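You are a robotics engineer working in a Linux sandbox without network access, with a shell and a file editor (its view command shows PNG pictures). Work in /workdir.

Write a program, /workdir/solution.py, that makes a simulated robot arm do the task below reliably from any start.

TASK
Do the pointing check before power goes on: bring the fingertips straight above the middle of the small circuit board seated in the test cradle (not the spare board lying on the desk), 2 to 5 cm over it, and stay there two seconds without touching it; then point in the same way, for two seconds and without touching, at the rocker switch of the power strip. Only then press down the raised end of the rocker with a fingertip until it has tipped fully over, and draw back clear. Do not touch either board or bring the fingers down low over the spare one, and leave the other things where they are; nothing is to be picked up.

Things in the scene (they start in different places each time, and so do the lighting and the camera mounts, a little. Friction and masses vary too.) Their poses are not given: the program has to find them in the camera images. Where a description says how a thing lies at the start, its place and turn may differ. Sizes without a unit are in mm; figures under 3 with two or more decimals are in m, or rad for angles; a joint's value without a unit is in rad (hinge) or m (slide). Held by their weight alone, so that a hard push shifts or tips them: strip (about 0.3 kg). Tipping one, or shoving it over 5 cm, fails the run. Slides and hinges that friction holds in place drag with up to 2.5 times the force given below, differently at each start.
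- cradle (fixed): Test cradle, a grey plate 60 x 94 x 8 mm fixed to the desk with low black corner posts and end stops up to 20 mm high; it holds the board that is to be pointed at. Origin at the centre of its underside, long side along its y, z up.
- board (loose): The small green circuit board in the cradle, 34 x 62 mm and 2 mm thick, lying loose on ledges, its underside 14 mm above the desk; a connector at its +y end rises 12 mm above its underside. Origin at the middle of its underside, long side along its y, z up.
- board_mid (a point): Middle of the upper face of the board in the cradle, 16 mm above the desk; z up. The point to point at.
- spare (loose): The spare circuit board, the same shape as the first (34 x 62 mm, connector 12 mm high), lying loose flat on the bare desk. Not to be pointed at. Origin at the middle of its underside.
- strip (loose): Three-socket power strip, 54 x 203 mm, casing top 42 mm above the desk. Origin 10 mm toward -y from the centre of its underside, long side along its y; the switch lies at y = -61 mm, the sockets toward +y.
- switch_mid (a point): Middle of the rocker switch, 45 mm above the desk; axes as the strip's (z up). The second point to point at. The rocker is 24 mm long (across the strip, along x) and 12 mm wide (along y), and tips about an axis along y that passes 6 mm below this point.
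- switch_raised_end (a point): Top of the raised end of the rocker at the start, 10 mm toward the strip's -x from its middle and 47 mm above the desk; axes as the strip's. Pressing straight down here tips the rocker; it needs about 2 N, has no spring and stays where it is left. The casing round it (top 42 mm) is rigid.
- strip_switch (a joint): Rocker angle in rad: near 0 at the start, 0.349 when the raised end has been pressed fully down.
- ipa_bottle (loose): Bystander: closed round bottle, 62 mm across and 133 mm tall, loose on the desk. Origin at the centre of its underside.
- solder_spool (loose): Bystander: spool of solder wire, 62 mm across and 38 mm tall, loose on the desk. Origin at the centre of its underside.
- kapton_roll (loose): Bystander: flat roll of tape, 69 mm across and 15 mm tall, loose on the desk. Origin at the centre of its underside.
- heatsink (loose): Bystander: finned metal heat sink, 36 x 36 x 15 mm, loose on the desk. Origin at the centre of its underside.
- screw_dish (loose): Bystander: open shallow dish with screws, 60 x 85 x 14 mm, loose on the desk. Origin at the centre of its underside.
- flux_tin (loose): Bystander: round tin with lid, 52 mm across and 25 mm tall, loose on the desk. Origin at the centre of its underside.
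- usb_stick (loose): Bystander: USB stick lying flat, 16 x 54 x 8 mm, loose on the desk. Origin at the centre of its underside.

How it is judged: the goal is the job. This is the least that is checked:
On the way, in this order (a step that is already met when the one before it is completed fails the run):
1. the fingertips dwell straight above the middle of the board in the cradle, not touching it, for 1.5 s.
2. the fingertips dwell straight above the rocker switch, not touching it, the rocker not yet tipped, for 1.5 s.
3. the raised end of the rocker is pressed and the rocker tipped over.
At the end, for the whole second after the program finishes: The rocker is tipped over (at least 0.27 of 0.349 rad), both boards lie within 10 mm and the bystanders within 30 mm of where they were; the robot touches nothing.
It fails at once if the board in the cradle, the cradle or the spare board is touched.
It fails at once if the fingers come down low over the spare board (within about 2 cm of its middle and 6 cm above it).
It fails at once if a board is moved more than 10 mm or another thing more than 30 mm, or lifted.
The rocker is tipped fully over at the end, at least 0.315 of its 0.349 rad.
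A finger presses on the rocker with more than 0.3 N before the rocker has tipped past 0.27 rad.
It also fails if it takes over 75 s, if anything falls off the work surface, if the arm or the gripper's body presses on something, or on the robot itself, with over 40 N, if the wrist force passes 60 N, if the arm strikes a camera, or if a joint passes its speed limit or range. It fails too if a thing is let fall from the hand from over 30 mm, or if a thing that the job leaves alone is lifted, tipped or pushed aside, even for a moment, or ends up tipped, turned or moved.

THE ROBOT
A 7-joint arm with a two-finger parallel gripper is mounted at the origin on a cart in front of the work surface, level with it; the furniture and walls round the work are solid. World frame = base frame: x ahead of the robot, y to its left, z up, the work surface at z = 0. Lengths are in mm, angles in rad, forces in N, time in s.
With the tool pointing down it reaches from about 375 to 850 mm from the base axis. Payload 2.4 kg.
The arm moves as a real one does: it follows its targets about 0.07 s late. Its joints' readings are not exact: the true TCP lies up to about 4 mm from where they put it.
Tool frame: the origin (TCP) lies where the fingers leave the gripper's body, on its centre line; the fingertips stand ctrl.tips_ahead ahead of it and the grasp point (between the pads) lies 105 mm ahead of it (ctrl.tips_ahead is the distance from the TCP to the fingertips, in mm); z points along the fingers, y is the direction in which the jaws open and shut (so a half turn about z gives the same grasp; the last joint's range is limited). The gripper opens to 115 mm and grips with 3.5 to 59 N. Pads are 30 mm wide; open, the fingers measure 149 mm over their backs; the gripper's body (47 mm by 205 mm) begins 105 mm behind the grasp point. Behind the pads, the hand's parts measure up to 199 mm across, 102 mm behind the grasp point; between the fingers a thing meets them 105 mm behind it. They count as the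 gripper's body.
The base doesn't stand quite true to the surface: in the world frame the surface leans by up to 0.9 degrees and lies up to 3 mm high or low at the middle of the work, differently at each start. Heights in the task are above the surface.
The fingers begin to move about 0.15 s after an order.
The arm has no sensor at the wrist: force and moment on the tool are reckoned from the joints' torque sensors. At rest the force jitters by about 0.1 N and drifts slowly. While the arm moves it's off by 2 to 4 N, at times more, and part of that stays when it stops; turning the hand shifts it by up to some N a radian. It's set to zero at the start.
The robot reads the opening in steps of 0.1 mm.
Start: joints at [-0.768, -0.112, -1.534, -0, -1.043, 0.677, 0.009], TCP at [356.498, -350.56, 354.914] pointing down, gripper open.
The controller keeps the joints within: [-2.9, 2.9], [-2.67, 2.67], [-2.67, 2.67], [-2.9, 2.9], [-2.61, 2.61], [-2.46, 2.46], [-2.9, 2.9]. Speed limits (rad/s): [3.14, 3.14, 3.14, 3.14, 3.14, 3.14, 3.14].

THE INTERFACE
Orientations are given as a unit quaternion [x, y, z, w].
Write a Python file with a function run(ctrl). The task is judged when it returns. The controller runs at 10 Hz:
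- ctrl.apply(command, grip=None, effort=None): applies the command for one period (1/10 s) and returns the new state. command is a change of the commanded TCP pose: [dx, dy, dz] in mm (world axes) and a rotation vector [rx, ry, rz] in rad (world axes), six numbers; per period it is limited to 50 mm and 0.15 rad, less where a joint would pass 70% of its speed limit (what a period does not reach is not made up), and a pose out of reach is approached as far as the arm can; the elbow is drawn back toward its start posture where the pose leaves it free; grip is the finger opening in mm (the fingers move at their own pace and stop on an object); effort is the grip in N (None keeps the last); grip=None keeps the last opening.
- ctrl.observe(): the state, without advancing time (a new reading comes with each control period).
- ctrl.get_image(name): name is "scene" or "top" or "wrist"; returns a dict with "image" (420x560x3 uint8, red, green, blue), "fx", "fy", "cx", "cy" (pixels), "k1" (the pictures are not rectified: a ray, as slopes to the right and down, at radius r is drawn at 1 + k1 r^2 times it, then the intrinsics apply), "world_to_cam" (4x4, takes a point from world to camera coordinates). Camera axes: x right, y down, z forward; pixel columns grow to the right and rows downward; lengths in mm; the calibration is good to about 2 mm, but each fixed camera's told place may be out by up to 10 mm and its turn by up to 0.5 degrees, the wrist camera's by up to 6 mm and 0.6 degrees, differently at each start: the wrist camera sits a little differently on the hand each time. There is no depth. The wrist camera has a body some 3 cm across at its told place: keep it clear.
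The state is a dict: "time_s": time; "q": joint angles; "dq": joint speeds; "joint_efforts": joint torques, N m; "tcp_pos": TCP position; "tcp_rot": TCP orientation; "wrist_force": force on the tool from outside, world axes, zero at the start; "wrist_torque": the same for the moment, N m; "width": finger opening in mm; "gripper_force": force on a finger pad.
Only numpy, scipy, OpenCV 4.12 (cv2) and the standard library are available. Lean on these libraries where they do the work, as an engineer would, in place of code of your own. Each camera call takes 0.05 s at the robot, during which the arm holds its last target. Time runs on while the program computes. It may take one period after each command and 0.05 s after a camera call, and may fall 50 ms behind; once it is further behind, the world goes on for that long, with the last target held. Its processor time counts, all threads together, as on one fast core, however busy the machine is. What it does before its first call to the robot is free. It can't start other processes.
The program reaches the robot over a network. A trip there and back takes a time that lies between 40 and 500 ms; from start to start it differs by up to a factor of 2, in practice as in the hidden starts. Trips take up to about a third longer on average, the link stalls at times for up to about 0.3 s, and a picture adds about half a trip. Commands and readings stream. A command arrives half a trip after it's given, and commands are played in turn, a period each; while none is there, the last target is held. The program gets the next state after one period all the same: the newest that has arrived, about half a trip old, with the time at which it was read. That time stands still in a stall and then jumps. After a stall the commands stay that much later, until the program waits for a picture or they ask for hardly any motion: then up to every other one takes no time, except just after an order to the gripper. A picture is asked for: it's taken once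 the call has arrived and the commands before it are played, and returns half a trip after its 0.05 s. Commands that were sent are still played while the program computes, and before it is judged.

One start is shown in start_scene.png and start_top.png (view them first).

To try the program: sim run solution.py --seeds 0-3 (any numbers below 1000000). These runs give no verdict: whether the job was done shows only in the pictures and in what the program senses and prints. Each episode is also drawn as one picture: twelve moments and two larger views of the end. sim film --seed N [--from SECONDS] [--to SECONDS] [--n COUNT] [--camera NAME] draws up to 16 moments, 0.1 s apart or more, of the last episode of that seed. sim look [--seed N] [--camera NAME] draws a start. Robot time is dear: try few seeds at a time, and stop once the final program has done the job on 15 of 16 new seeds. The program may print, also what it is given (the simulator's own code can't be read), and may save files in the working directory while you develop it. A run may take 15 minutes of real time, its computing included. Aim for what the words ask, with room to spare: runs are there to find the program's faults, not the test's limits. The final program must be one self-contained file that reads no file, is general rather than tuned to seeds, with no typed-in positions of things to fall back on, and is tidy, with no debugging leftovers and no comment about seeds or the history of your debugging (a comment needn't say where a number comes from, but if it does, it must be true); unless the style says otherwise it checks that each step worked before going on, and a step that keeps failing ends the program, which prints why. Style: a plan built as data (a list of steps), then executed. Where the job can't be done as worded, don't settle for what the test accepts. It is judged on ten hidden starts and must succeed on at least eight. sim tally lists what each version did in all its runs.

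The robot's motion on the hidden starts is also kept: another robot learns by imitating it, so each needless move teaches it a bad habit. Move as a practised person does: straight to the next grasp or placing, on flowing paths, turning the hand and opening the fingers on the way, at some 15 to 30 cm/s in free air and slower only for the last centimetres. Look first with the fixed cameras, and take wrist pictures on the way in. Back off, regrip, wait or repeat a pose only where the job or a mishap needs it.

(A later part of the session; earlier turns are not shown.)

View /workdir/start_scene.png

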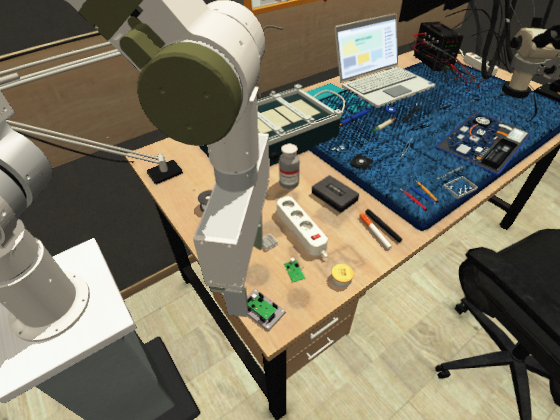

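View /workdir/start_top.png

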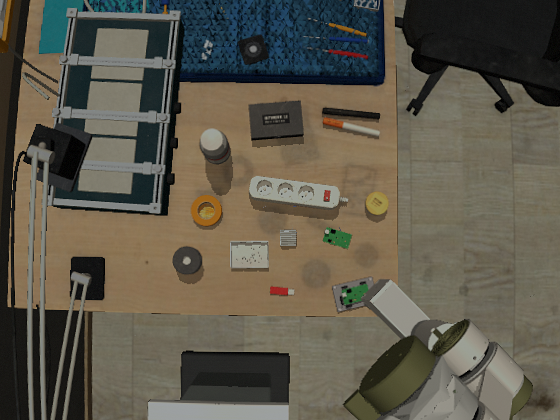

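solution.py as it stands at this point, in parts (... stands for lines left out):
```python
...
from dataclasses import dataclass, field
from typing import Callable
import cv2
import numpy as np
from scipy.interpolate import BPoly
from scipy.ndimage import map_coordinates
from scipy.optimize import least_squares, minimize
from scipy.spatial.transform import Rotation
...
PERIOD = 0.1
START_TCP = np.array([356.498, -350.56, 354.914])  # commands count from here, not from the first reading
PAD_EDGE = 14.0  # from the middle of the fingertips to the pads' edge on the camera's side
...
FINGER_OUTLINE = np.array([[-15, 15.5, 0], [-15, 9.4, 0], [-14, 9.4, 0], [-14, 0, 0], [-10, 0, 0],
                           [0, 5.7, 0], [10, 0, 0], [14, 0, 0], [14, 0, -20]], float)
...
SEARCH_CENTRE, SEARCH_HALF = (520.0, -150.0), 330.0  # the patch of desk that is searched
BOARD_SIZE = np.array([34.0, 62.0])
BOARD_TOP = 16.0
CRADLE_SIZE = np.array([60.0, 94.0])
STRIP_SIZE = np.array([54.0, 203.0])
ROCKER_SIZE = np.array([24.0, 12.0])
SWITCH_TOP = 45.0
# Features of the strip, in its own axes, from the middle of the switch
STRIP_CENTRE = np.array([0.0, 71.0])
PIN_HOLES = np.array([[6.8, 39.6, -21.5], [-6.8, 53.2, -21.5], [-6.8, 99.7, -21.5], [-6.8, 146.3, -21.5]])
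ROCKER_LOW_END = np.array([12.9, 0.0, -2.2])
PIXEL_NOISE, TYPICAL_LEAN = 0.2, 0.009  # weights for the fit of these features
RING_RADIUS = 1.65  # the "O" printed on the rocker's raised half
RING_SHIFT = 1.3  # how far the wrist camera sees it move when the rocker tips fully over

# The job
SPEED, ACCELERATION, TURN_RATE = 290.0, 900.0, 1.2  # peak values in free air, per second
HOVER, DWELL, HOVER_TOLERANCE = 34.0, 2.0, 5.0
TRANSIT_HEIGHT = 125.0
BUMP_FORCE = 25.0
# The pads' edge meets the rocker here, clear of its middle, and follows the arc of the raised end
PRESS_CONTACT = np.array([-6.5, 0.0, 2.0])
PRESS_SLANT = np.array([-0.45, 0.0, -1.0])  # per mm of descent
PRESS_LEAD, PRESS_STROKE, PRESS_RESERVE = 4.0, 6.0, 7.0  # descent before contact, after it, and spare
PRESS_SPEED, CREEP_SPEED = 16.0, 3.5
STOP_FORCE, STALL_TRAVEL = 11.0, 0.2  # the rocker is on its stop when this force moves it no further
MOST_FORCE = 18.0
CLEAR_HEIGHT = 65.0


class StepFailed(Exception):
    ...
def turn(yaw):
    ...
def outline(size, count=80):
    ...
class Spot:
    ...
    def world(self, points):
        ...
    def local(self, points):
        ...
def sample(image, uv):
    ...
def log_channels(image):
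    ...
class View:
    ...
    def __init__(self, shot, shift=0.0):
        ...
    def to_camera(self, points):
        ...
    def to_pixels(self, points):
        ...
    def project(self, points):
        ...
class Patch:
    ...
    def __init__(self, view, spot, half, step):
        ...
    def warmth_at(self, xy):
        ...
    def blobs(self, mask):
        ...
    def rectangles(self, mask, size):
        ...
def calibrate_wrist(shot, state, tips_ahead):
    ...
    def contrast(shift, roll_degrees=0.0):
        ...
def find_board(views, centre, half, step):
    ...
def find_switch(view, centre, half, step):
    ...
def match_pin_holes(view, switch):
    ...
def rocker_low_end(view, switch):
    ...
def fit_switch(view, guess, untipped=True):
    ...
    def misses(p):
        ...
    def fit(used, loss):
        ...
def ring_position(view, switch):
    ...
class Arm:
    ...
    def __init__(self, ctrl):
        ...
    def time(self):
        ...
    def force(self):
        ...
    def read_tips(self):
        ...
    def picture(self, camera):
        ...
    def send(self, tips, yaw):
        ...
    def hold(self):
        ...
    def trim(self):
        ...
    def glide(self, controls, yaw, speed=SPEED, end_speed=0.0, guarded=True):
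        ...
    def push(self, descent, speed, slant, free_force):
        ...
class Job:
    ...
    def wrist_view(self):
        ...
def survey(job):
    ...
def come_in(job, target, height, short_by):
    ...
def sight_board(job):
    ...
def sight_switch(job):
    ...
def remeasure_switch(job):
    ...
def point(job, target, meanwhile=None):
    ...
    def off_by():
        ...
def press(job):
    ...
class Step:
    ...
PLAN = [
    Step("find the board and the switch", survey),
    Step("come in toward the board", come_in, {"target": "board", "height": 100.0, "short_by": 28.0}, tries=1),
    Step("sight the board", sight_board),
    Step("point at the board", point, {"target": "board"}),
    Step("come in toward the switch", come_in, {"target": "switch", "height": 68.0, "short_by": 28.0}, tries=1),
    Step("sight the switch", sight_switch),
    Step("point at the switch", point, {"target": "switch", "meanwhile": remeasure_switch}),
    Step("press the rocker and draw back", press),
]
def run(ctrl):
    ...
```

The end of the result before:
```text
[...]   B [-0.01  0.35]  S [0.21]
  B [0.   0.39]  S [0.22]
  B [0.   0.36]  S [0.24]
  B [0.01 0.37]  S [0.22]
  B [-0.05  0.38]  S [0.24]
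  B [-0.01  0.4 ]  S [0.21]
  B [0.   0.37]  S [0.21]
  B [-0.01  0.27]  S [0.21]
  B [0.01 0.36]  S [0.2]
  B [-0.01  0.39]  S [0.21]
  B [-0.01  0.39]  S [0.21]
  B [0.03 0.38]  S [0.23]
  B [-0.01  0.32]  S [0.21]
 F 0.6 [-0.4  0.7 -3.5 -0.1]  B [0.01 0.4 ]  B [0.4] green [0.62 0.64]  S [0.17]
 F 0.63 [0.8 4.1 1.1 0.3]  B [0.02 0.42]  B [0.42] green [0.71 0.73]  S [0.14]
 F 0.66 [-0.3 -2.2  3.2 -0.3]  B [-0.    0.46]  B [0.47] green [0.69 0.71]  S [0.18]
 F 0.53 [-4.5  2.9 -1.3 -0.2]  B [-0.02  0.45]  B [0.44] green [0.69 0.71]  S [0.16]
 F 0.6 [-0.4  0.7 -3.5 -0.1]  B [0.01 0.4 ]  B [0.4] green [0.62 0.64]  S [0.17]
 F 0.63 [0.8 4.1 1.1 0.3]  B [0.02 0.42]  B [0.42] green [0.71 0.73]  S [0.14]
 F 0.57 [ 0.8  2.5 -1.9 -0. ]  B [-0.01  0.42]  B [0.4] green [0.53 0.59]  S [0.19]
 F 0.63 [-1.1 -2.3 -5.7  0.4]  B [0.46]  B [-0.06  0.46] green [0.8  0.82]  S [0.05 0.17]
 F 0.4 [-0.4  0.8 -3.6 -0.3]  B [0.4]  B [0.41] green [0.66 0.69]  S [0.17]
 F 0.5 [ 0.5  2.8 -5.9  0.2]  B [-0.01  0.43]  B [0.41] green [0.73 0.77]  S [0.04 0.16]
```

```bash
cd /workdir; python3 - <<'E'
s=open('solution.py').read()
a=s.index("PIN_HOLES = ");b=s.index("ROCKER_LOW_END =")
s=s[:a]+"PIN_HOLES = np.array([[6.8, 39.5, -21.7], [-6.8, 53.1, -21.7], [-6.8, 99.4, -21.7], [-6.8, 145.8, -21.7]])\n"+s[b:]
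s=s.replace("= 4.0, 6.0, 7.0","= 4.0, 5.5, 8.0")
open('solution.py','w').write(s)
E
cat solution.py; sim run solution.py --seeds 100-105
```

```text
"""Pointing check: point at the board in the cradle, then at the rocker switch, then press the rocker.

The top camera finds both targets, and a wrist picture on the way in to each one refines it. The wrist
camera is calibrated against the fingertips, so its measurements are relative to the fingers.
Lengths are in mm, angles in rad, forces in N.
"""
from dataclasses import dataclass, field
from typing import Callable

import cv2
import numpy as np
from scipy.interpolate import BPoly
from scipy.ndimage import map_coordinates
from scipy.optimize import least_squares, minimize
from scipy.spatial.transform import Rotation

# The robot
PERIOD = 0.1
START_TCP = np.array([356.498, -350.56, 354.914])  # commands count from here, not from the first reading
PAD_EDGE = 14.0  # from the middle of the fingertips to the pads' edge on the camera's side
# Silhouette of one open fingertip in the wrist picture: tool axes, from the middle of the pad's end
FINGER_OUTLINE = np.array([[-15, 15.5, 0], [-15, 9.4, 0], [-14, 9.4, 0], [-14, 0, 0], [-10, 0, 0],
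                           [0, 5.7, 0], [10, 0, 0], [14, 0, 0], [14, 0, -20]], float)

# The things
SEARCH_CENTRE, SEARCH_HALF = (520.0, -150.0), 330.0  # the patch of desk that is searched
BOARD_SIZE = np.array([34.0, 62.0])
BOARD_TOP = 16.0
CRADLE_SIZE = np.array([60.0, 94.0])
STRIP_SIZE = np.array([54.0, 203.0])
ROCKER_SIZE = np.array([24.0, 12.0])
SWITCH_TOP = 45.0
# Features of the strip, in its own axes, from the middle of the switch
STRIP_CENTRE = np.array([0.0, 71.0])
PIN_HOLES = np.array([[6.8, 39.5, -21.7], [-6.8, 53.1, -21.7], [-6.8, 99.4, -21.7], [-6.8, 145.8, -21.7]])
ROCKER_LOW_END = np.array([12.9, 0.0, -2.2])
PIXEL_NOISE, TYPICAL_LEAN = 0.2, 0.009  # weights for the fit of these features
RING_RADIUS = 1.65  # the "O" printed on the rocker's raised half
RING_SHIFT = 1.3  # how far the wrist camera sees it move when the rocker tips fully over

# The job
SPEED, ACCELERATION, TURN_RATE = 290.0, 900.0, 1.2  # peak values in free air, per second
HOVER, DWELL, HOVER_TOLERANCE = 34.0, 2.0, 5.0
TRANSIT_HEIGHT = 125.0
BUMP_FORCE = 25.0
# The pads' edge meets the rocker here, clear of its middle, and follows the arc of the raised end
PRESS_CONTACT = np.array([-6.5, 0.0, 2.0])
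PRESS_SLANT = np.array([-0.45, 0.0, -1.0])  # per mm of descent
PRESS_LEAD, PRESS_STROKE, PRESS_RESERVE = 4.0, 5.5, 8.0  # descent before contact, after it, and spare
PRESS_SPEED, CREEP_SPEED = 16.0, 3.5
STOP_FORCE, STALL_TRAVEL = 11.0, 0.2  # the rocker is on its stop when this force moves it no further
MOST_FORCE = 18.0
CLEAR_HEIGHT = 65.0


class StepFailed(Exception):
    """A step did not reach its goal; the message says why."""


# ---------------------------------------------------------------- geometry

def turn(yaw):
    return Rotation.from_euler("z", yaw).as_matrix()


def outline(size, count=80):
    """Points spread evenly round a centred rectangle."""
    corners = np.array([[-1, -1], [1, -1], [1, 1], [-1, 1], [-1, -1]]) * size / 2
    along = np.r_[0, np.cumsum(np.linalg.norm(np.diff(corners, axis=0), axis=1))]
    marks = np.linspace(0, along[-1], count, endpoint=False)
    return np.column_stack([np.interp(marks, along, axis) for axis in corners.T])


@dataclass
class Spot:
    """A level frame in the world."""
    pos: np.ndarray
    yaw: float = 0.0

    def world(self, points):
        return np.asarray(points) @ turn(self.yaw).T + self.pos

    def local(self, points):
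        return (points - self.pos) @ turn(self.yaw)


# ---------------------------------------------------------------- vision

def sample(image, uv):
    return map_coordinates(image, [uv[..., 1], uv[..., 0]], order=1, mode="nearest")


def log_channels(image):
    """Logarithms of red, green and blue: their differences hardly change in shadow."""
    return cv2.split(np.log(image.astype(np.float32) + 4))


class View:
    """A picture with its camera model; `shift` corrects the told mount, in camera axes."""

    def __init__(self, shot, shift=0.0):
        pose = np.asarray(shot["world_to_cam"])
        self.image = shot["image"]
        self.focal = np.array([shot["fx"], shot["fy"]])
        self.centre = np.array([shot["cx"], shot["cy"]])
        self.k1 = shot["k1"]
        self.rotation, self.offset = pose[:3, :3], pose[:3, 3] + shift

    def to_camera(self, points):
        return points @ self.rotation.T + self.offset

    def to_pixels(self, points):
        slopes = points[..., :2] / points[..., 2:]
        radius2 = np.minimum((slopes ** 2).sum(-1, keepdims=True), 1.0)
        return slopes * (1 + self.k1 * radius2) * self.focal + self.centre

    def project(self, points):
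        return self.to_pixels(self.to_camera(points))


class Patch:
    """A view redrawn as a square on the plane of a spot; coordinates are the spot's x and y."""

    def __init__(self, view, spot, half, step):
        self.half, self.step = half, step
        ticks = np.arange(-half, half, step)
        xs, ys = np.meshgrid(ticks, ticks)
        uv = view.project(spot.world(np.dstack([xs, ys, np.zeros_like(xs)])))
        r, g, b = log_channels(cv2.remap(view.image, uv.astype(np.float32), None, cv2.INTER_LINEAR))
        self.green = g - np.maximum(r, b) > 0.3
        self.red = (r - g > 0.45) & (r - 2 * g + b > 0.3)
        self.warmth = r - b  # high on the wooden desk, low on grey and white things

    def warmth_at(self, xy):
        return sample(self.warmth, (xy + self.half) / self.step)

    def blobs(self, mask):
        """Contours of a mask, with gaps of a few mm closed."""
        width = int(4.0 / self.step) | 1
        closed = cv2.morphologyEx(mask.astype(np.uint8), cv2.MORPH_CLOSE, np.ones((width, width), np.uint8))
        contours, _ = cv2.findContours(closed, cv2.RETR_EXTERNAL, cv2.CHAIN_APPROX_NONE)
        return [(contour[:, 0] * self.step - self.half).astype(np.float32) for contour in contours]

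    def rectangles(self, mask, size):
        """Centre, and turn of the short side, of each blob of about the given size."""
        for blob in self.blobs(mask):
            centre, sides, angle = cv2.minAreaRect(blob)
            if np.abs(np.sort(sides) + self.step - np.sort(size)).max() < 8.5:
                yield np.array(centre), np.radians(angle + 90 * (sides[0] > sides[1]))


def calibrate_wrist(shot, state, tips_ahead):
    """The shift of the wrist camera that lays the open fingertips' outline on their edges in the picture."""
    view = View(shot)
    light = cv2.GaussianBlur(np.log(view.image.astype(np.float32).sum(2) + 12), (0, 0), 0.7)
    tool = Rotation.from_quat(state["tcp_rot"])
    points, normals = [], []
    for side in (1, -1):
        corners = (FINGER_OUTLINE + [0, state["width"] / 2, tips_ahead]) * [1, side, 1]
        corners = view.to_camera(tool.apply(corners) + state["tcp_pos"])
        for a, b in zip(corners, corners[1:]):
            du, dv = view.to_pixels(b) - view.to_pixels(a)
            length = np.hypot(du, dv)
            for point in np.linspace(a, b, int(length / 3) + 2)[1:-1]:
                points.append(point)
                normals.append(side * np.array([dv, -du]) / length)
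    points, normals = np.array(points), np.array(normals)
    middle = points.mean(0)

    def contrast(shift, roll_degrees=0.0):
        rolled = (points - middle) @ turn(np.radians(roll_degrees)).T + middle
        uv = view.to_pixels(rolled + shift[..., None, :])
        return np.tanh(sample(light, uv + normals) - sample(light, uv - normals)).mean(-1)

    ticks = np.arange(-9.0, 9.1)
    grid = np.stack(np.meshgrid(ticks, ticks, ticks[::2]), -1).reshape(-1, 3)
    start = np.r_[grid[contrast(grid).argmax()], 0.0]
    simplex = start + np.vstack([np.zeros(4), 0.6 * np.eye(4)])
    fit = minimize(lambda p: -contrast(p[:3], p[3]), start, method="Nelder-Mead",
                   options={"initial_simplex": simplex, "xatol": 0.03})
    if -fit.fun < 0.15:
        raise StepFailed("the fingertips cannot be made out in the wrist picture")
    return fit.x[:3]


def find_board(views, centre, half, step):
    """The green board that has the grey cradle plate round it, from the first view that shows it."""
    plane = Spot(np.r_[centre[:2], BOARD_TOP])
    for view in views:
        patch = Patch(view, plane, half, step)
        found = []
        for xy, yaw in patch.rectangles(patch.green, BOARD_SIZE):
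            axes = turn(yaw)[:2, :2].T
            plate = patch.warmth_at(xy + outline(CRADLE_SIZE - 10) @ axes)
            desk = patch.warmth_at(xy + outline(CRADLE_SIZE + 24) @ axes)
            found.append((np.percentile(desk, 65) - np.percentile(plate, 60), *xy))
        contrast, x, y = max(found, default=(0, 0, 0))
        if contrast > 0.15:
            return plane.world([x, y, 0])
    raise StepFailed("no board in a cradle is to be seen")


def find_switch(view, centre, half, step):
    """The red rocker that has the strip's white casing round it, with the strip's turn."""
    plane = Spot(np.r_[centre[:2], SWITCH_TOP])
    patch = Patch(view, plane, half, step)
    yaws = np.radians(np.arange(-180, 180, 1.5))
    axes = turn(-yaws)[:, :2, :2]
    casing = (outline(STRIP_SIZE - 10) + STRIP_CENTRE) @ axes
    desk = (outline(STRIP_SIZE + 12) + STRIP_CENTRE) @ axes
    found = []
    for xy, _ in patch.rectangles(patch.red, ROCKER_SIZE):
        contrasts = np.clip(patch.warmth_at(xy + desk) - patch.warmth_at(xy + casing), -0.25, 0.25).mean(1)
        found.append((contrasts.max(), yaws[contrasts.argmax()], *xy))
    contrast, yaw, x, y = max(found, default=(0, 0, 0, 0))
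    if contrast < 0.08:
        raise StepFailed("no power strip with a red rocker is to be seen")
    return Spot(plane.world([x, y, 0]), yaw)


def match_pin_holes(view, switch):
    """The sockets' pin holes that show in a wrist view, and their pixels."""
    light = view.image.astype(np.float32).mean(2) + 10
    smooth = cv2.GaussianBlur(light, (0, 0), 0.8)
    surround = cv2.erode(smooth, cv2.circle(np.zeros((11, 11), np.uint8), (5, 5), 5, 1))
    darkness = np.log(surround / smooth)  # high only where a spot is darker than all round it
    rows, columns = np.nonzero((darkness > 0.4) & (darkness == cv2.dilate(darkness, np.ones((9, 9), np.uint8))))
    points, pixels = [], []
    for hole, (u, v) in zip(PIN_HOLES, view.project(switch.world(PIN_HOLES))):
        near = np.hypot(columns - u, rows - v) < 16
        if near.any():
            row, column = max(zip(rows[near], columns[near]), key=lambda at: darkness[at])
            window = cv2.getRectSubPix(light, (7, 7), (float(column), float(row)))
            moments = cv2.moments(np.maximum(0.85 * surround[row, column] - window, 0))
            points.append(hole)
            pixels.append(np.array([moments["m10"], moments["m01"]]) / moments["m00"] + [column - 3, row - 3])
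    if len(points) < 3:
        raise StepFailed("the strip's sockets cannot be made out")
    return np.array(points), np.array(pixels)


def rocker_low_end(view, switch):
    """Pixel of the middle of the untipped rocker's low end, which the fingers never hide."""
    patch = Patch(view, switch, 22.0, 0.2)
    blob = max(patch.blobs(patch.red), key=cv2.contourArea, default=None)
    if blob is None or abs(np.ptp(blob[:, 1]) - ROCKER_SIZE[1]) > 3:
        raise StepFailed("the rocker cannot be made out")
    end = blob[blob[:, 0] > blob[:, 0].max() - 4]
    y = (end[:, 1].min() + end[:, 1].max()) / 2
    x = np.median(end[np.abs(end[:, 1] - y) < 4, 0])
    return view.project(switch.world([x, y, 0]))


def fit_switch(view, guess, untipped=True):
    """Place, height and turn of the switch from the strip's landmarks in one wrist view."""
    points, pixels = match_pin_holes(view, guess)
    if untipped:
        points = np.vstack([points, ROCKER_LOW_END])
        pixels = np.vstack([pixels, rocker_low_end(view, guess)])

    def misses(p):
        leaning = Rotation.from_euler("x", p[4]).apply(points)
        return view.project(Spot(p[:3], p[3]).world(leaning)) - pixels

    def fit(used, loss):
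        """Unknowns: x, y, z, yaw, and the strip's slight lean along its length as the camera sees it."""
        return least_squares(lambda p: np.r_[misses(p)[used].ravel() / PIXEL_NOISE, p[4] / TYPICAL_LEAN],
                             np.r_[guess.pos, guess.yaw, 0.0], loss=loss, x_scale="jac", ftol=1e-4).x

    agreeing = np.linalg.norm(misses(fit(slice(None), "soft_l1")), axis=1) < 2.0
    pose = fit(agreeing, "linear")
    if agreeing.sum() < 3 or abs(pose[2] - SWITCH_TOP) > 16:
        raise StepFailed("the strip's landmarks do not fit its shape")
    return Spot(pose[:3], pose[3])


def ring_position(view, switch):
    """Where along the rocker the view shows its printed ring."""
    r, g, _ = log_channels(view.image)
    redness = cv2.GaussianBlur(r - g, (0, 0), 0.7)
    around = np.linspace(0, 2 * np.pi, 24, endpoint=False)
    ring = RING_RADIUS * np.column_stack([np.cos(around), np.sin(around), np.zeros_like(around)])
    places = np.stack(np.meshgrid(np.arange(-9, -3, 0.05), np.arange(-1.5, 1.6, 0.25), 0.0), -1).reshape(-1, 3)
    scores = sample(redness, view.project(switch.world(places[:, None] + ring))).mean(1)
    return places[scores.argmin(), 0]


# ---------------------------------------------------------------- motion

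class Arm:
    """Moves the fingertips, pointing down; `tips` and `yaw` are the commanded pose."""

    def __init__(self, ctrl):
        self.ctrl = ctrl
        self.state = ctrl.observe()
        ahead = Rotation.from_quat(self.state["tcp_rot"]).apply([-1, 0, 0])
        self.yaw = np.arctan2(ahead[1], ahead[0])
        self.tips = START_TCP - [0, 0, ctrl.tips_ahead]

    @property
    def time(self):
        return self.state["time_s"]

    @property
    def force(self):
        return self.state["wrist_force"]

    @property
    def read_tips(self):
        reach = Rotation.from_quat(self.state["tcp_rot"]).apply([0, 0, self.ctrl.tips_ahead])
        return self.state["tcp_pos"] + reach

    def picture(self, camera):
        shot = self.ctrl.get_image(camera)
        self.state = self.ctrl.observe()
        return shot

    def send(self, tips, yaw):
        """One period's command, with the jaws shut."""
        self.state = self.ctrl.apply(np.r_[tips - self.tips, 0, 0, yaw - self.yaw], grip=0.0)
        self.tips, self.yaw = tips, yaw

    def hold(self):
        self.send(self.tips, self.yaw)

    def trim(self):
        """At rest: take up any offset between the commanded and the read position."""
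        self.tips = self.read_tips

    def glide(self, controls, yaw, speed=SPEED, end_speed=0.0, guarded=True):
        """Follow the Bezier curve through the last control point, turning to `yaw` on the way."""
        curve = BPoly(np.array([self.tips, *controls])[:, None], [0, 1])(np.linspace(0, 1, 60))
        along = np.r_[0, np.cumsum(np.linalg.norm(np.diff(curve, axis=0), axis=1))]
        length, start_yaw = along[-1], self.yaw
        swing = (yaw - start_yaw + np.pi) % (2 * np.pi) - np.pi
        duration = max(1.5 * length / speed, np.sqrt(6 * length / ACCELERATION), 1.5 * abs(swing) / TURN_RATE)
        count = max(2, int(np.ceil(duration / PERIOD)))
        progress = BPoly.from_derivatives([0, count], [[0, 0], [1, end_speed * PERIOD / max(length, 1.0)]])
        for share in progress(np.arange(1, count + 1)):
            tips = np.array([np.interp(share * length, along, axis) for axis in curve.T])
            self.send(tips, start_yaw + share * swing)
            if guarded and np.linalg.norm(self.force) > BUMP_FORCE:
                raise StepFailed("the hand met something on its way")

    def push(self, descent, speed, slant, free_force):
        """Descend along `slant`; True as soon as the fingertips are held up by something solid."""
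        count = int(np.ceil(descent / (speed * PERIOD)))
        heights = []
        for _ in range(count):
            self.send(self.tips + slant * descent / count, self.yaw)
            heights.append((self.time, self.read_tips[2]))
            earlier = [height for time, height in heights if time < self.time - 1.5 * PERIOD]
            stalled = bool(earlier) and earlier[-1] - self.read_tips[2] < STALL_TRAVEL
            if self.force[2] - free_force > (STOP_FORCE if stalled else MOST_FORCE):
                return True
        return False


# ---------------------------------------------------------------- steps

@dataclass
class Job:
    """What the steps share."""
    arm: Arm
    spots: dict = field(default_factory=dict)
    wrist_shift: np.ndarray = None
    ring_at_start: float = 0.0

    def wrist_view(self):
        return View(self.arm.picture("wrist"), self.wrist_shift)


def survey(job):
    """Find both targets. The wrist view covers the corner of the desk that the hand hides from above."""
    arm = job.arm
    top, wrist = View(arm.picture("top")), arm.picture("wrist")
    job.wrist_shift = calibrate_wrist(wrist, arm.state, arm.ctrl.tips_ahead)
    switch = find_switch(top, SEARCH_CENTRE, SEARCH_HALF, 1.5)
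    board = find_board([top, View(wrist, job.wrist_shift)], SEARCH_CENTRE, SEARCH_HALF, 1.5)
    # The hand takes the turn it needs for the press on its first move, and keeps it.
    job.spots = {"board": Spot(board, switch.yaw), "switch": switch}


def come_in(job, target, height, short_by):
    """Move to a point on the way to the target from which the fingers do not hide it."""
    arm, spot = job.arm, job.spots[target]
    behind = spot.local(arm.tips)[:2]
    goal = spot.world([-short_by, 0.6 * short_by * behind[1] / max(np.linalg.norm(behind), 1.0), height])
    controls = [goal]
    if arm.tips[2] < TRANSIT_HEIGHT - 30:
        # Rise before crossing the desk, so that the fingers are never low over the spare board.
        controls = [np.r_[arm.tips[:2], TRANSIT_HEIGHT],
                    np.r_[goal[:2] + 0.3 * (arm.tips - goal)[:2], TRANSIT_HEIGHT + 10], goal]
    arm.glide(controls, spot.yaw)


def sight_board(job):
    board = job.spots["board"]
    board.pos = find_board([job.wrist_view()], board.pos, 90.0, 0.6)


def sight_switch(job):
    view = job.wrist_view()
    switch = fit_switch(view, find_switch(view, job.spots["switch"].pos, 200.0, 1.0))
    job.spots["switch"] = switch
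    job.ring_at_start = ring_position(view, fit_switch(view, switch, untipped=False))


def remeasure_switch(job):
    """A closer look from a hand at rest; the sighting on the way in stands if this one fails."""
    try:
        job.spots["switch"] = fit_switch(job.wrist_view(), job.spots["switch"])
    except StepFailed as failure:
        print(f"Keeping the earlier sighting of the switch: {failure}")


def point(job, target, meanwhile=None):
    """Bring the fingertips over the target and stay; `meanwhile` may measure it again during the stay."""
    arm = job.arm

    def off_by():
        """Distance from the place over the target; height has more room, so it counts half."""
        x, y, z = job.spots[target].local(arm.read_tips)
        return np.linalg.norm([x, y, (z - HOVER) / 2])

    spot = job.spots[target]
    drop = max(spot.local(arm.tips)[2] - HOVER, 0.0)
    arm.glide([spot.world([0, 0, HOVER + 0.4 * drop]), spot.world([0, 0, HOVER])], spot.yaw)
    deadline = arm.time + 1.5
    while off_by() > HOVER_TOLERANCE or arm.state["width"] > 5:
        if arm.time > deadline:
            arm.trim()
            raise StepFailed(f"the shut fingertips did not arrive over the {target}")
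        arm.hold()
    arrived = arm.time
    while arm.time < arrived + DWELL:
        arm.hold()
        if meanwhile and arm.time > arrived + DWELL / 3:
            meanwhile(job)
            meanwhile = None
    arm.trim()
    if off_by() > HOVER_TOLERANCE:
        raise StepFailed(f"the fingertips were {off_by():.0f} mm from their place over the {target}")


def press(job):
    """Press the raised end down to its stop, draw back, and look whether the rocker has tipped."""
    arm, switch = job.arm, job.spots["switch"]
    contact = switch.world(PRESS_CONTACT - [PAD_EDGE, 0, 0])
    slant = turn(switch.yaw) @ PRESS_SLANT
    free_force = arm.force[2]
    try:
        arm.glide([contact - 4 * PRESS_LEAD * slant, contact - PRESS_LEAD * slant], switch.yaw,
                  speed=80.0, end_speed=PRESS_SPEED)
        stopped = (arm.push(PRESS_LEAD + PRESS_STROKE, PRESS_SPEED, slant, free_force)
                   or arm.push(PRESS_RESERVE, CREEP_SPEED, slant, free_force))
    finally:
        arm.glide([arm.tips + [0, 0, CLEAR_HEIGHT]], arm.yaw, guarded=False)
    view = job.wrist_view()
    seen = fit_switch(view, switch, untipped=False)
    moved = job.ring_at_start - ring_position(view, seen)
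    if not stopped or moved < 0.6 * RING_SHIFT:
        job.spots["switch"] = seen
        raise StepFailed(f"the rocker's mark moved only {moved:.1f} mm" if stopped else "no stop was felt")
    print(f"The rocker was pressed to its stop; its mark moved {moved:.2f} mm (about {RING_SHIFT} when fully over).")


@dataclass
class Step:
    name: str
    action: Callable
    arguments: dict = field(default_factory=dict)
    tries: int = 3


PLAN = [
    Step("find the board and the switch", survey),
    Step("come in toward the board", come_in, {"target": "board", "height": 100.0, "short_by": 28.0}, tries=1),
    Step("sight the board", sight_board),
    Step("point at the board", point, {"target": "board"}),
    Step("come in toward the switch", come_in, {"target": "switch", "height": 68.0, "short_by": 28.0}, tries=1),
    Step("sight the switch", sight_switch),
    Step("point at the switch", point, {"target": "switch", "meanwhile": remeasure_switch}),
    Step("press the rocker and draw back", press),
]


def run(ctrl):
    job = Job(Arm(ctrl))
    for step in PLAN:
        for attempt in range(1, step.tries + 1):
            try:
                step.action(job, **step.arguments)
                break
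            except StepFailed as failure:
                print(f"{step.name}, try {attempt} of {step.tries}: {failure}")
        else:
            print(f"Stopped: could not {step.name}.")
            return
    print("Pointing check done.")
seed 100: ran (14.03 s, 0.17 s of it while the program computed)
  peaks (forces smoothed over 0.04 s; joint_speed as a share of its limit): {'wrist_N': 15.69, 'joint_speed': 0.2}
  printed:
    The rocker was pressed to its stop; its mark moved 1.40 mm (about 1.3 when fully over).
    Pointing check done.
seed 101: ran (13.31 s, 0.13 s of it while the program computed)
  peaks (forces smoothed over 0.04 s; joint_speed as a share of its limit): {'wrist_N': 17.06, 'joint_speed': 0.28}
  printed:
    The rocker was pressed to its stop; its mark moved 1.30 mm (about 1.3 when fully over).
    Pointing check done.
seed 102: ran (13.52 s, 0.07 s of it while the program computed)
  peaks (forces smoothed over 0.04 s; joint_speed as a share of its limit): {'wrist_N': 13.96, 'joint_speed': 0.2}
  printed:
    The rocker was pressed to its stop; its mark moved 1.15 mm (about 1.3 when fully over).
    Pointing check done.
seed 103: ran (14.61 s, 0.1 s of it while the program computed)
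  peaks (forces smoothed over 0.04 s; joint_speed as a share of its limit): {'wrist_N': 12.98, 'joint_speed': 0.28}
  printed:
    The rocker was pressed to its stop; its mark moved 1.10 mm (about 1.3 when fully over).
    Pointing check done.
seed 104: ran (14.07 s, 0.07 s of it while the program computed)
  peaks (forces smoothed over 0.04 s; joint_speed as a share of its limit): {'wrist_N': 16.55, 'joint_speed': 0.27}
  printed:
    The rocker was pressed to its stop; its mark moved 1.30 mm (about 1.3 when fully over).
    Pointing check done.
seed 105: ran (13.93 s, 0.07 s of it while the program computed)
  peaks (forces smoothed over 0.04 s; joint_speed as a share of its limit): {'wrist_N': 13.8, 'joint_speed': 0.19}
  printed:
    The rocker was pressed to its stop; its mark moved 1.45 mm (about 1.3 when fully over).
    Pointing check done.
seed 100 drawn, picture: /workdir/pics/film_19_100.png
seed 101 drawn, picture: /workdir/pics/film_19_101.png
seed 102 drawn, picture: /workdir/pics/film_19_102.png
seed 103 drawn, picture: /workdir/pics/film_19_103.png
seed 104 drawn, picture: /workdir/pics/film_19_104.png
seed 105 drawn, picture: /workdir/pics/film_19_105.png
6 run
```

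View /workdir/pics/film_19_103.png

```bash
cd /workdir; sim run solution.py --seeds 106-115 | grep -v drawn; sim tally
```

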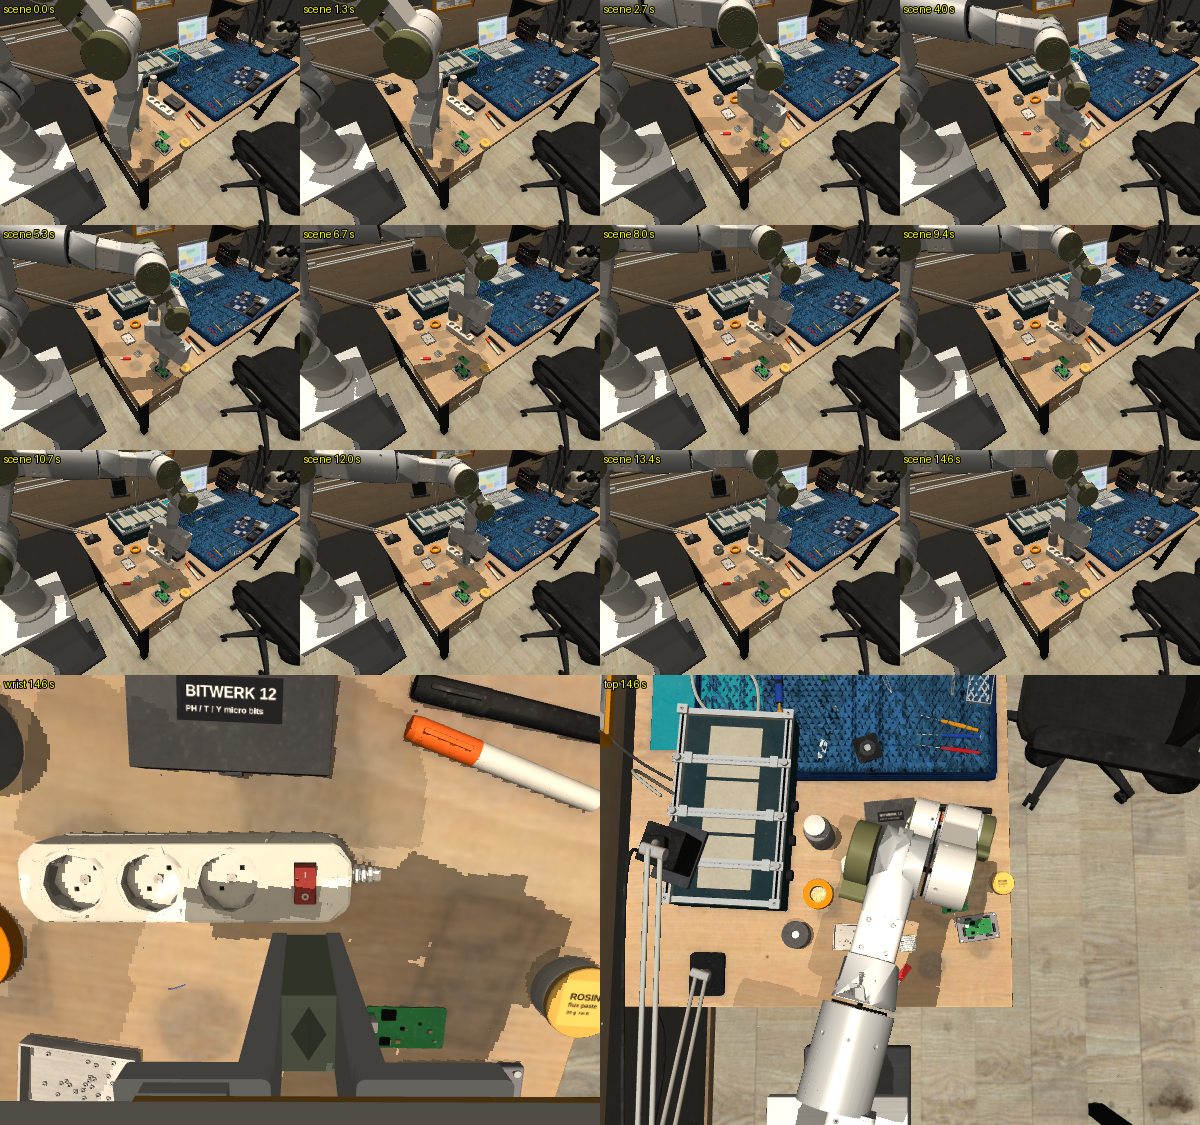

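```text
seed 106: ran (14.47 s, 0.19 s of it while the program computed)
  peaks (forces smoothed over 0.04 s; joint_speed as a share of its limit): {'wrist_N': 13.89, 'joint_speed': 0.33}
  printed:
    The rocker was pressed to its stop; its mark moved 1.25 mm (about 1.3 when fully over).
    Pointing check done.
seed 107: ran (14.07 s, 0.14 s of it while the program computed)
  peaks (forces smoothed over 0.04 s; joint_speed as a share of its limit): {'wrist_N': 13.73, 'joint_speed': 0.19}
  printed:
    The rocker was pressed to its stop; its mark moved 1.45 mm (about 1.3 when fully over).
    Pointing check done.
seed 108: ran (13.32 s, 0.08 s of it while the program computed)
  peaks (forces smoothed over 0.04 s; joint_speed as a share of its limit): {'wrist_N': 12.8, 'joint_speed': 0.27}
  printed:
    The rocker was pressed to its stop; its mark moved 1.25 mm (about 1.3 when fully over).
    Pointing check done.
seed 109: ran (13.3 s, 0.08 s of it while the program computed)
  peaks (forces smoothed over 0.04 s; joint_speed as a share of its limit): {'wrist_N': 19.44, 'joint_speed': 0.21}
  printed:
    The rocker was pressed to its stop; its mark moved 1.30 mm (about 1.3 when fully over).
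    Pointing check done.
seed 110: ran (14.82 s, 0.09 s of it while the program computed)
  peaks (forces smoothed over 0.04 s; joint_speed as a share of its limit): {'wrist_N': 15.98, 'joint_speed': 0.27}
  printed:
    The rocker was pressed to its stop; its mark moved 1.10 mm (about 1.3 when fully over).
    Pointing check done.
seed 111: ran (13.92 s, 0.08 s of it while the program computed)
  peaks (forces smoothed over 0.04 s; joint_speed as a share of its limit): {'wrist_N': 15.67, 'joint_speed': 0.29}
  printed:
    The rocker was pressed to its stop; its mark moved 1.15 mm (about 1.3 when fully over).
    Pointing check done.
seed 112: ran (13.77 s, 0.07 s of it while the program computed)
  peaks (forces smoothed over 0.04 s; joint_speed as a share of its limit): {'wrist_N': 13.66, 'joint_speed': 0.2}
  printed:
    The rocker was pressed to its stop; its mark moved 1.15 mm (about 1.3 when fully over).
    Pointing check done.
seed 113: ran (13.18 s, 0.08 s of it while the program computed)
  peaks (forces smoothed over 0.04 s; joint_speed as a share of its limit): {'wrist_N': 13.82, 'joint_speed': 0.23}
  printed:
    The rocker was pressed to its stop; its mark moved 1.45 mm (about 1.3 when fully over).
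    Pointing check done.
seed 114: ran (13.7 s, 0.07 s of it while the program computed)
  peaks (forces smoothed over 0.04 s; joint_speed as a share of its limit): {'wrist_N': 15.94, 'joint_speed': 0.3}
  printed:
    The rocker was pressed to its stop; its mark moved 1.30 mm (about 1.3 when fully over).
    Pointing check done.
seed 115: ran (13.61 s, 0.06 s of it while the program computed)
  peaks (forces smoothed over 0.04 s; joint_speed as a share of its limit): {'wrist_N': 15.36, 'joint_speed': 0.14}
  printed:
    The rocker was pressed to its stop; its mark moved 1.35 mm (about 1.3 when fully over).
    Pointing check done.
10 run
version 1, probe.py: 1 runs, on seeds 0; peak wrist force 0 N, highest fall 0 mm, largest shift of a thing to be left alone 0 mm
version 2, probe.py: 2 runs, on seeds 0,8; peak wrist force 16 N, highest fall 0 mm, largest shift of a thing to be left alone 0 mm
version 3, dev.py: 4 runs, on seeds 1-4; peak wrist force 16 N, highest fall 0 mm, largest shift of a thing to be left alone 0 mm
version 4, dev.py: 2 runs, on seeds 2-3; peak wrist force 17 N, highest fall 0 mm, largest shift of a thing to be left alone 0 mm
version 5, dev.py: 4 runs, on seeds 14,17,20,23; peak wrist force 20 N, highest fall 0 mm, largest shift of a thing to be left alone 0 mm
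version 6, solution.py as it stands: 16 runs, on seeds 100-115; peak wrist force 19 N, highest fall 0 mm, largest shift of a thing to be left alone 0 mm
```

```bash
cd /workdir; for s in $(seq 100 115); do sim film --seed $s --from 4.5 --to 4.5 --n 1 --camera wrist; done > films.txt; cat films.txt | head -3; python3 - <<'E'
import cv2,numpy as np,glob,re
F=re.findall(r'/workdir/\S+png',open('films.txt').read());T=[]
for s,f in zip(range(100,116),F):
    a=cv2.imread(f);a=cv2.resize(a,(560,420))[150:350,180:400]
    e=[i for i in (cv2.imread(g) for g in sorted(glob.glob(f'pics/film_*_{s}.png'))) if i.shape[:2]==(1125,1200)][0]
    T.append(np.hstack([a,cv2.resize(e[835:935,255:355],(200,200))]))
cv2.imwrite('m.png',np.vstack([np.hstack(T[i:i+4]) for i in range(0,16,4)]))
E
```

View /workdir/m.png

```text
picture: /workdir/pics/part_0_100.png
picture: /workdir/pics/part_1_101.png
picture: /workdir/pics/part_2_102.png
```

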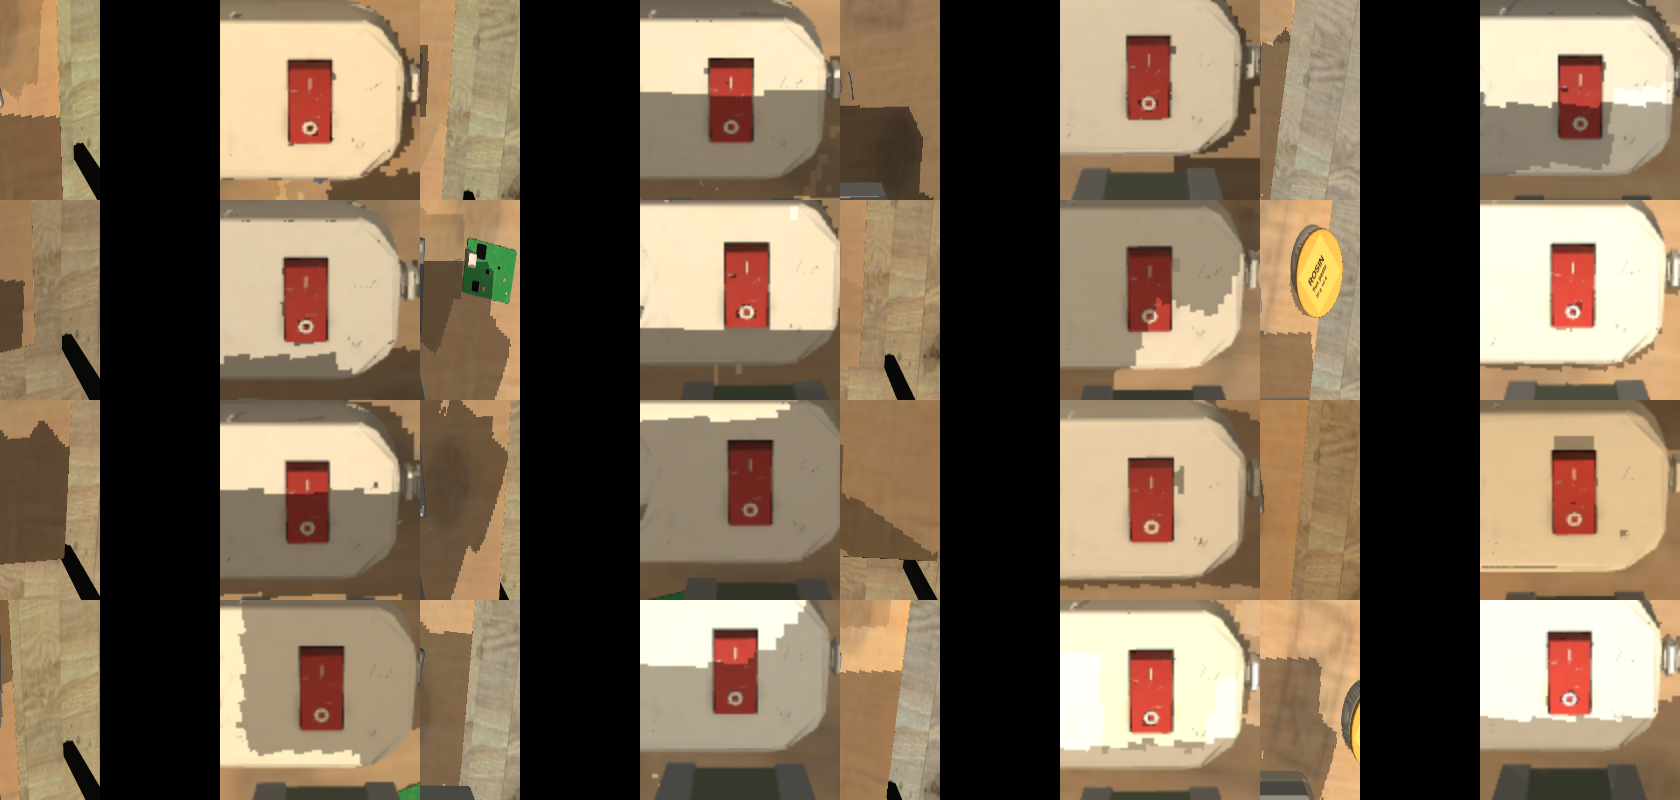

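```bash
cd /workdir; python3 - <<'E'
import cv2,numpy as np,re
T=[]
for f in re.findall(r'/workdir/\S+png',open('films.txt').read()):
    a=cv2.imread(f);T.append(cv2.resize(a[:,:a.shape[1]//2],(400,300)))
cv2.imwrite('m.png',np.vstack([np.hstack(T[i:i+4]) for i in range(0,16,4)]))
E
rm -f probe.py dev.py vis.py t[0-9]*.py wrap.txt side.txt extra.txt films.txt m2.png; ls
```

View /workdir/m.png

```text
d
m.png
pics
solution.py
start_scene.png
start_top.png
```

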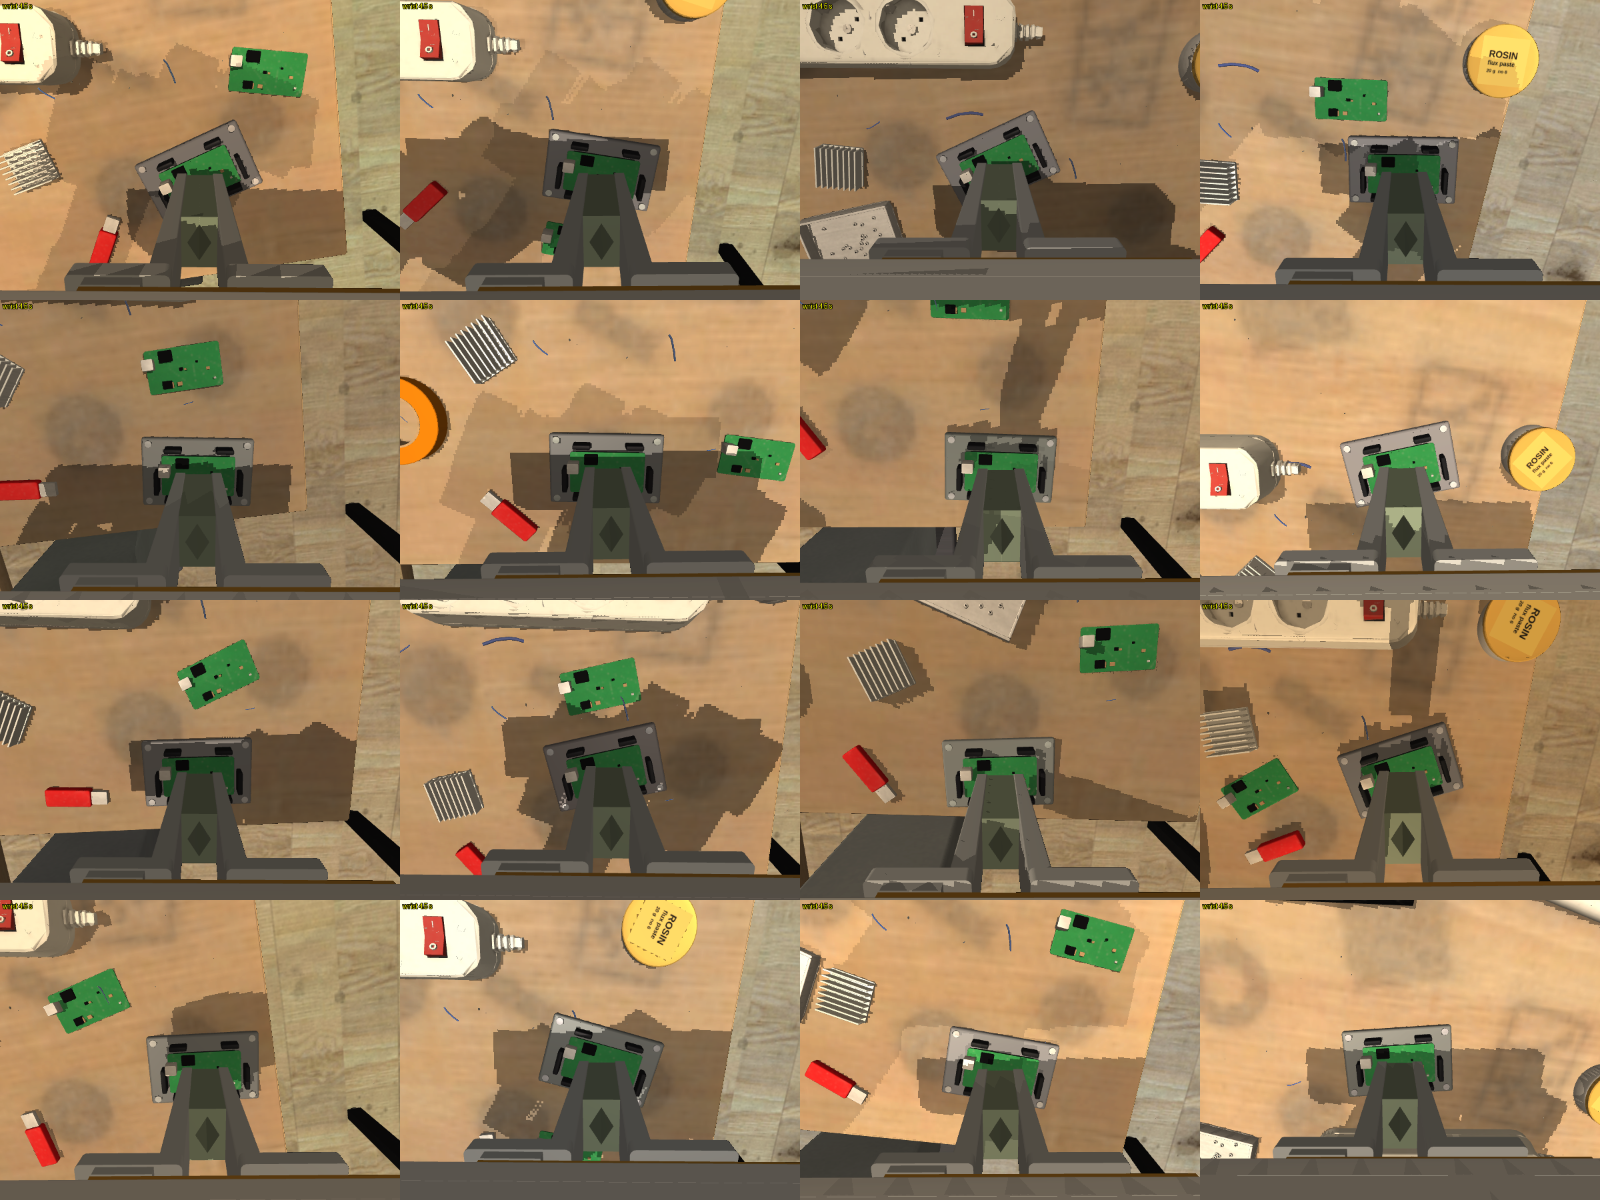

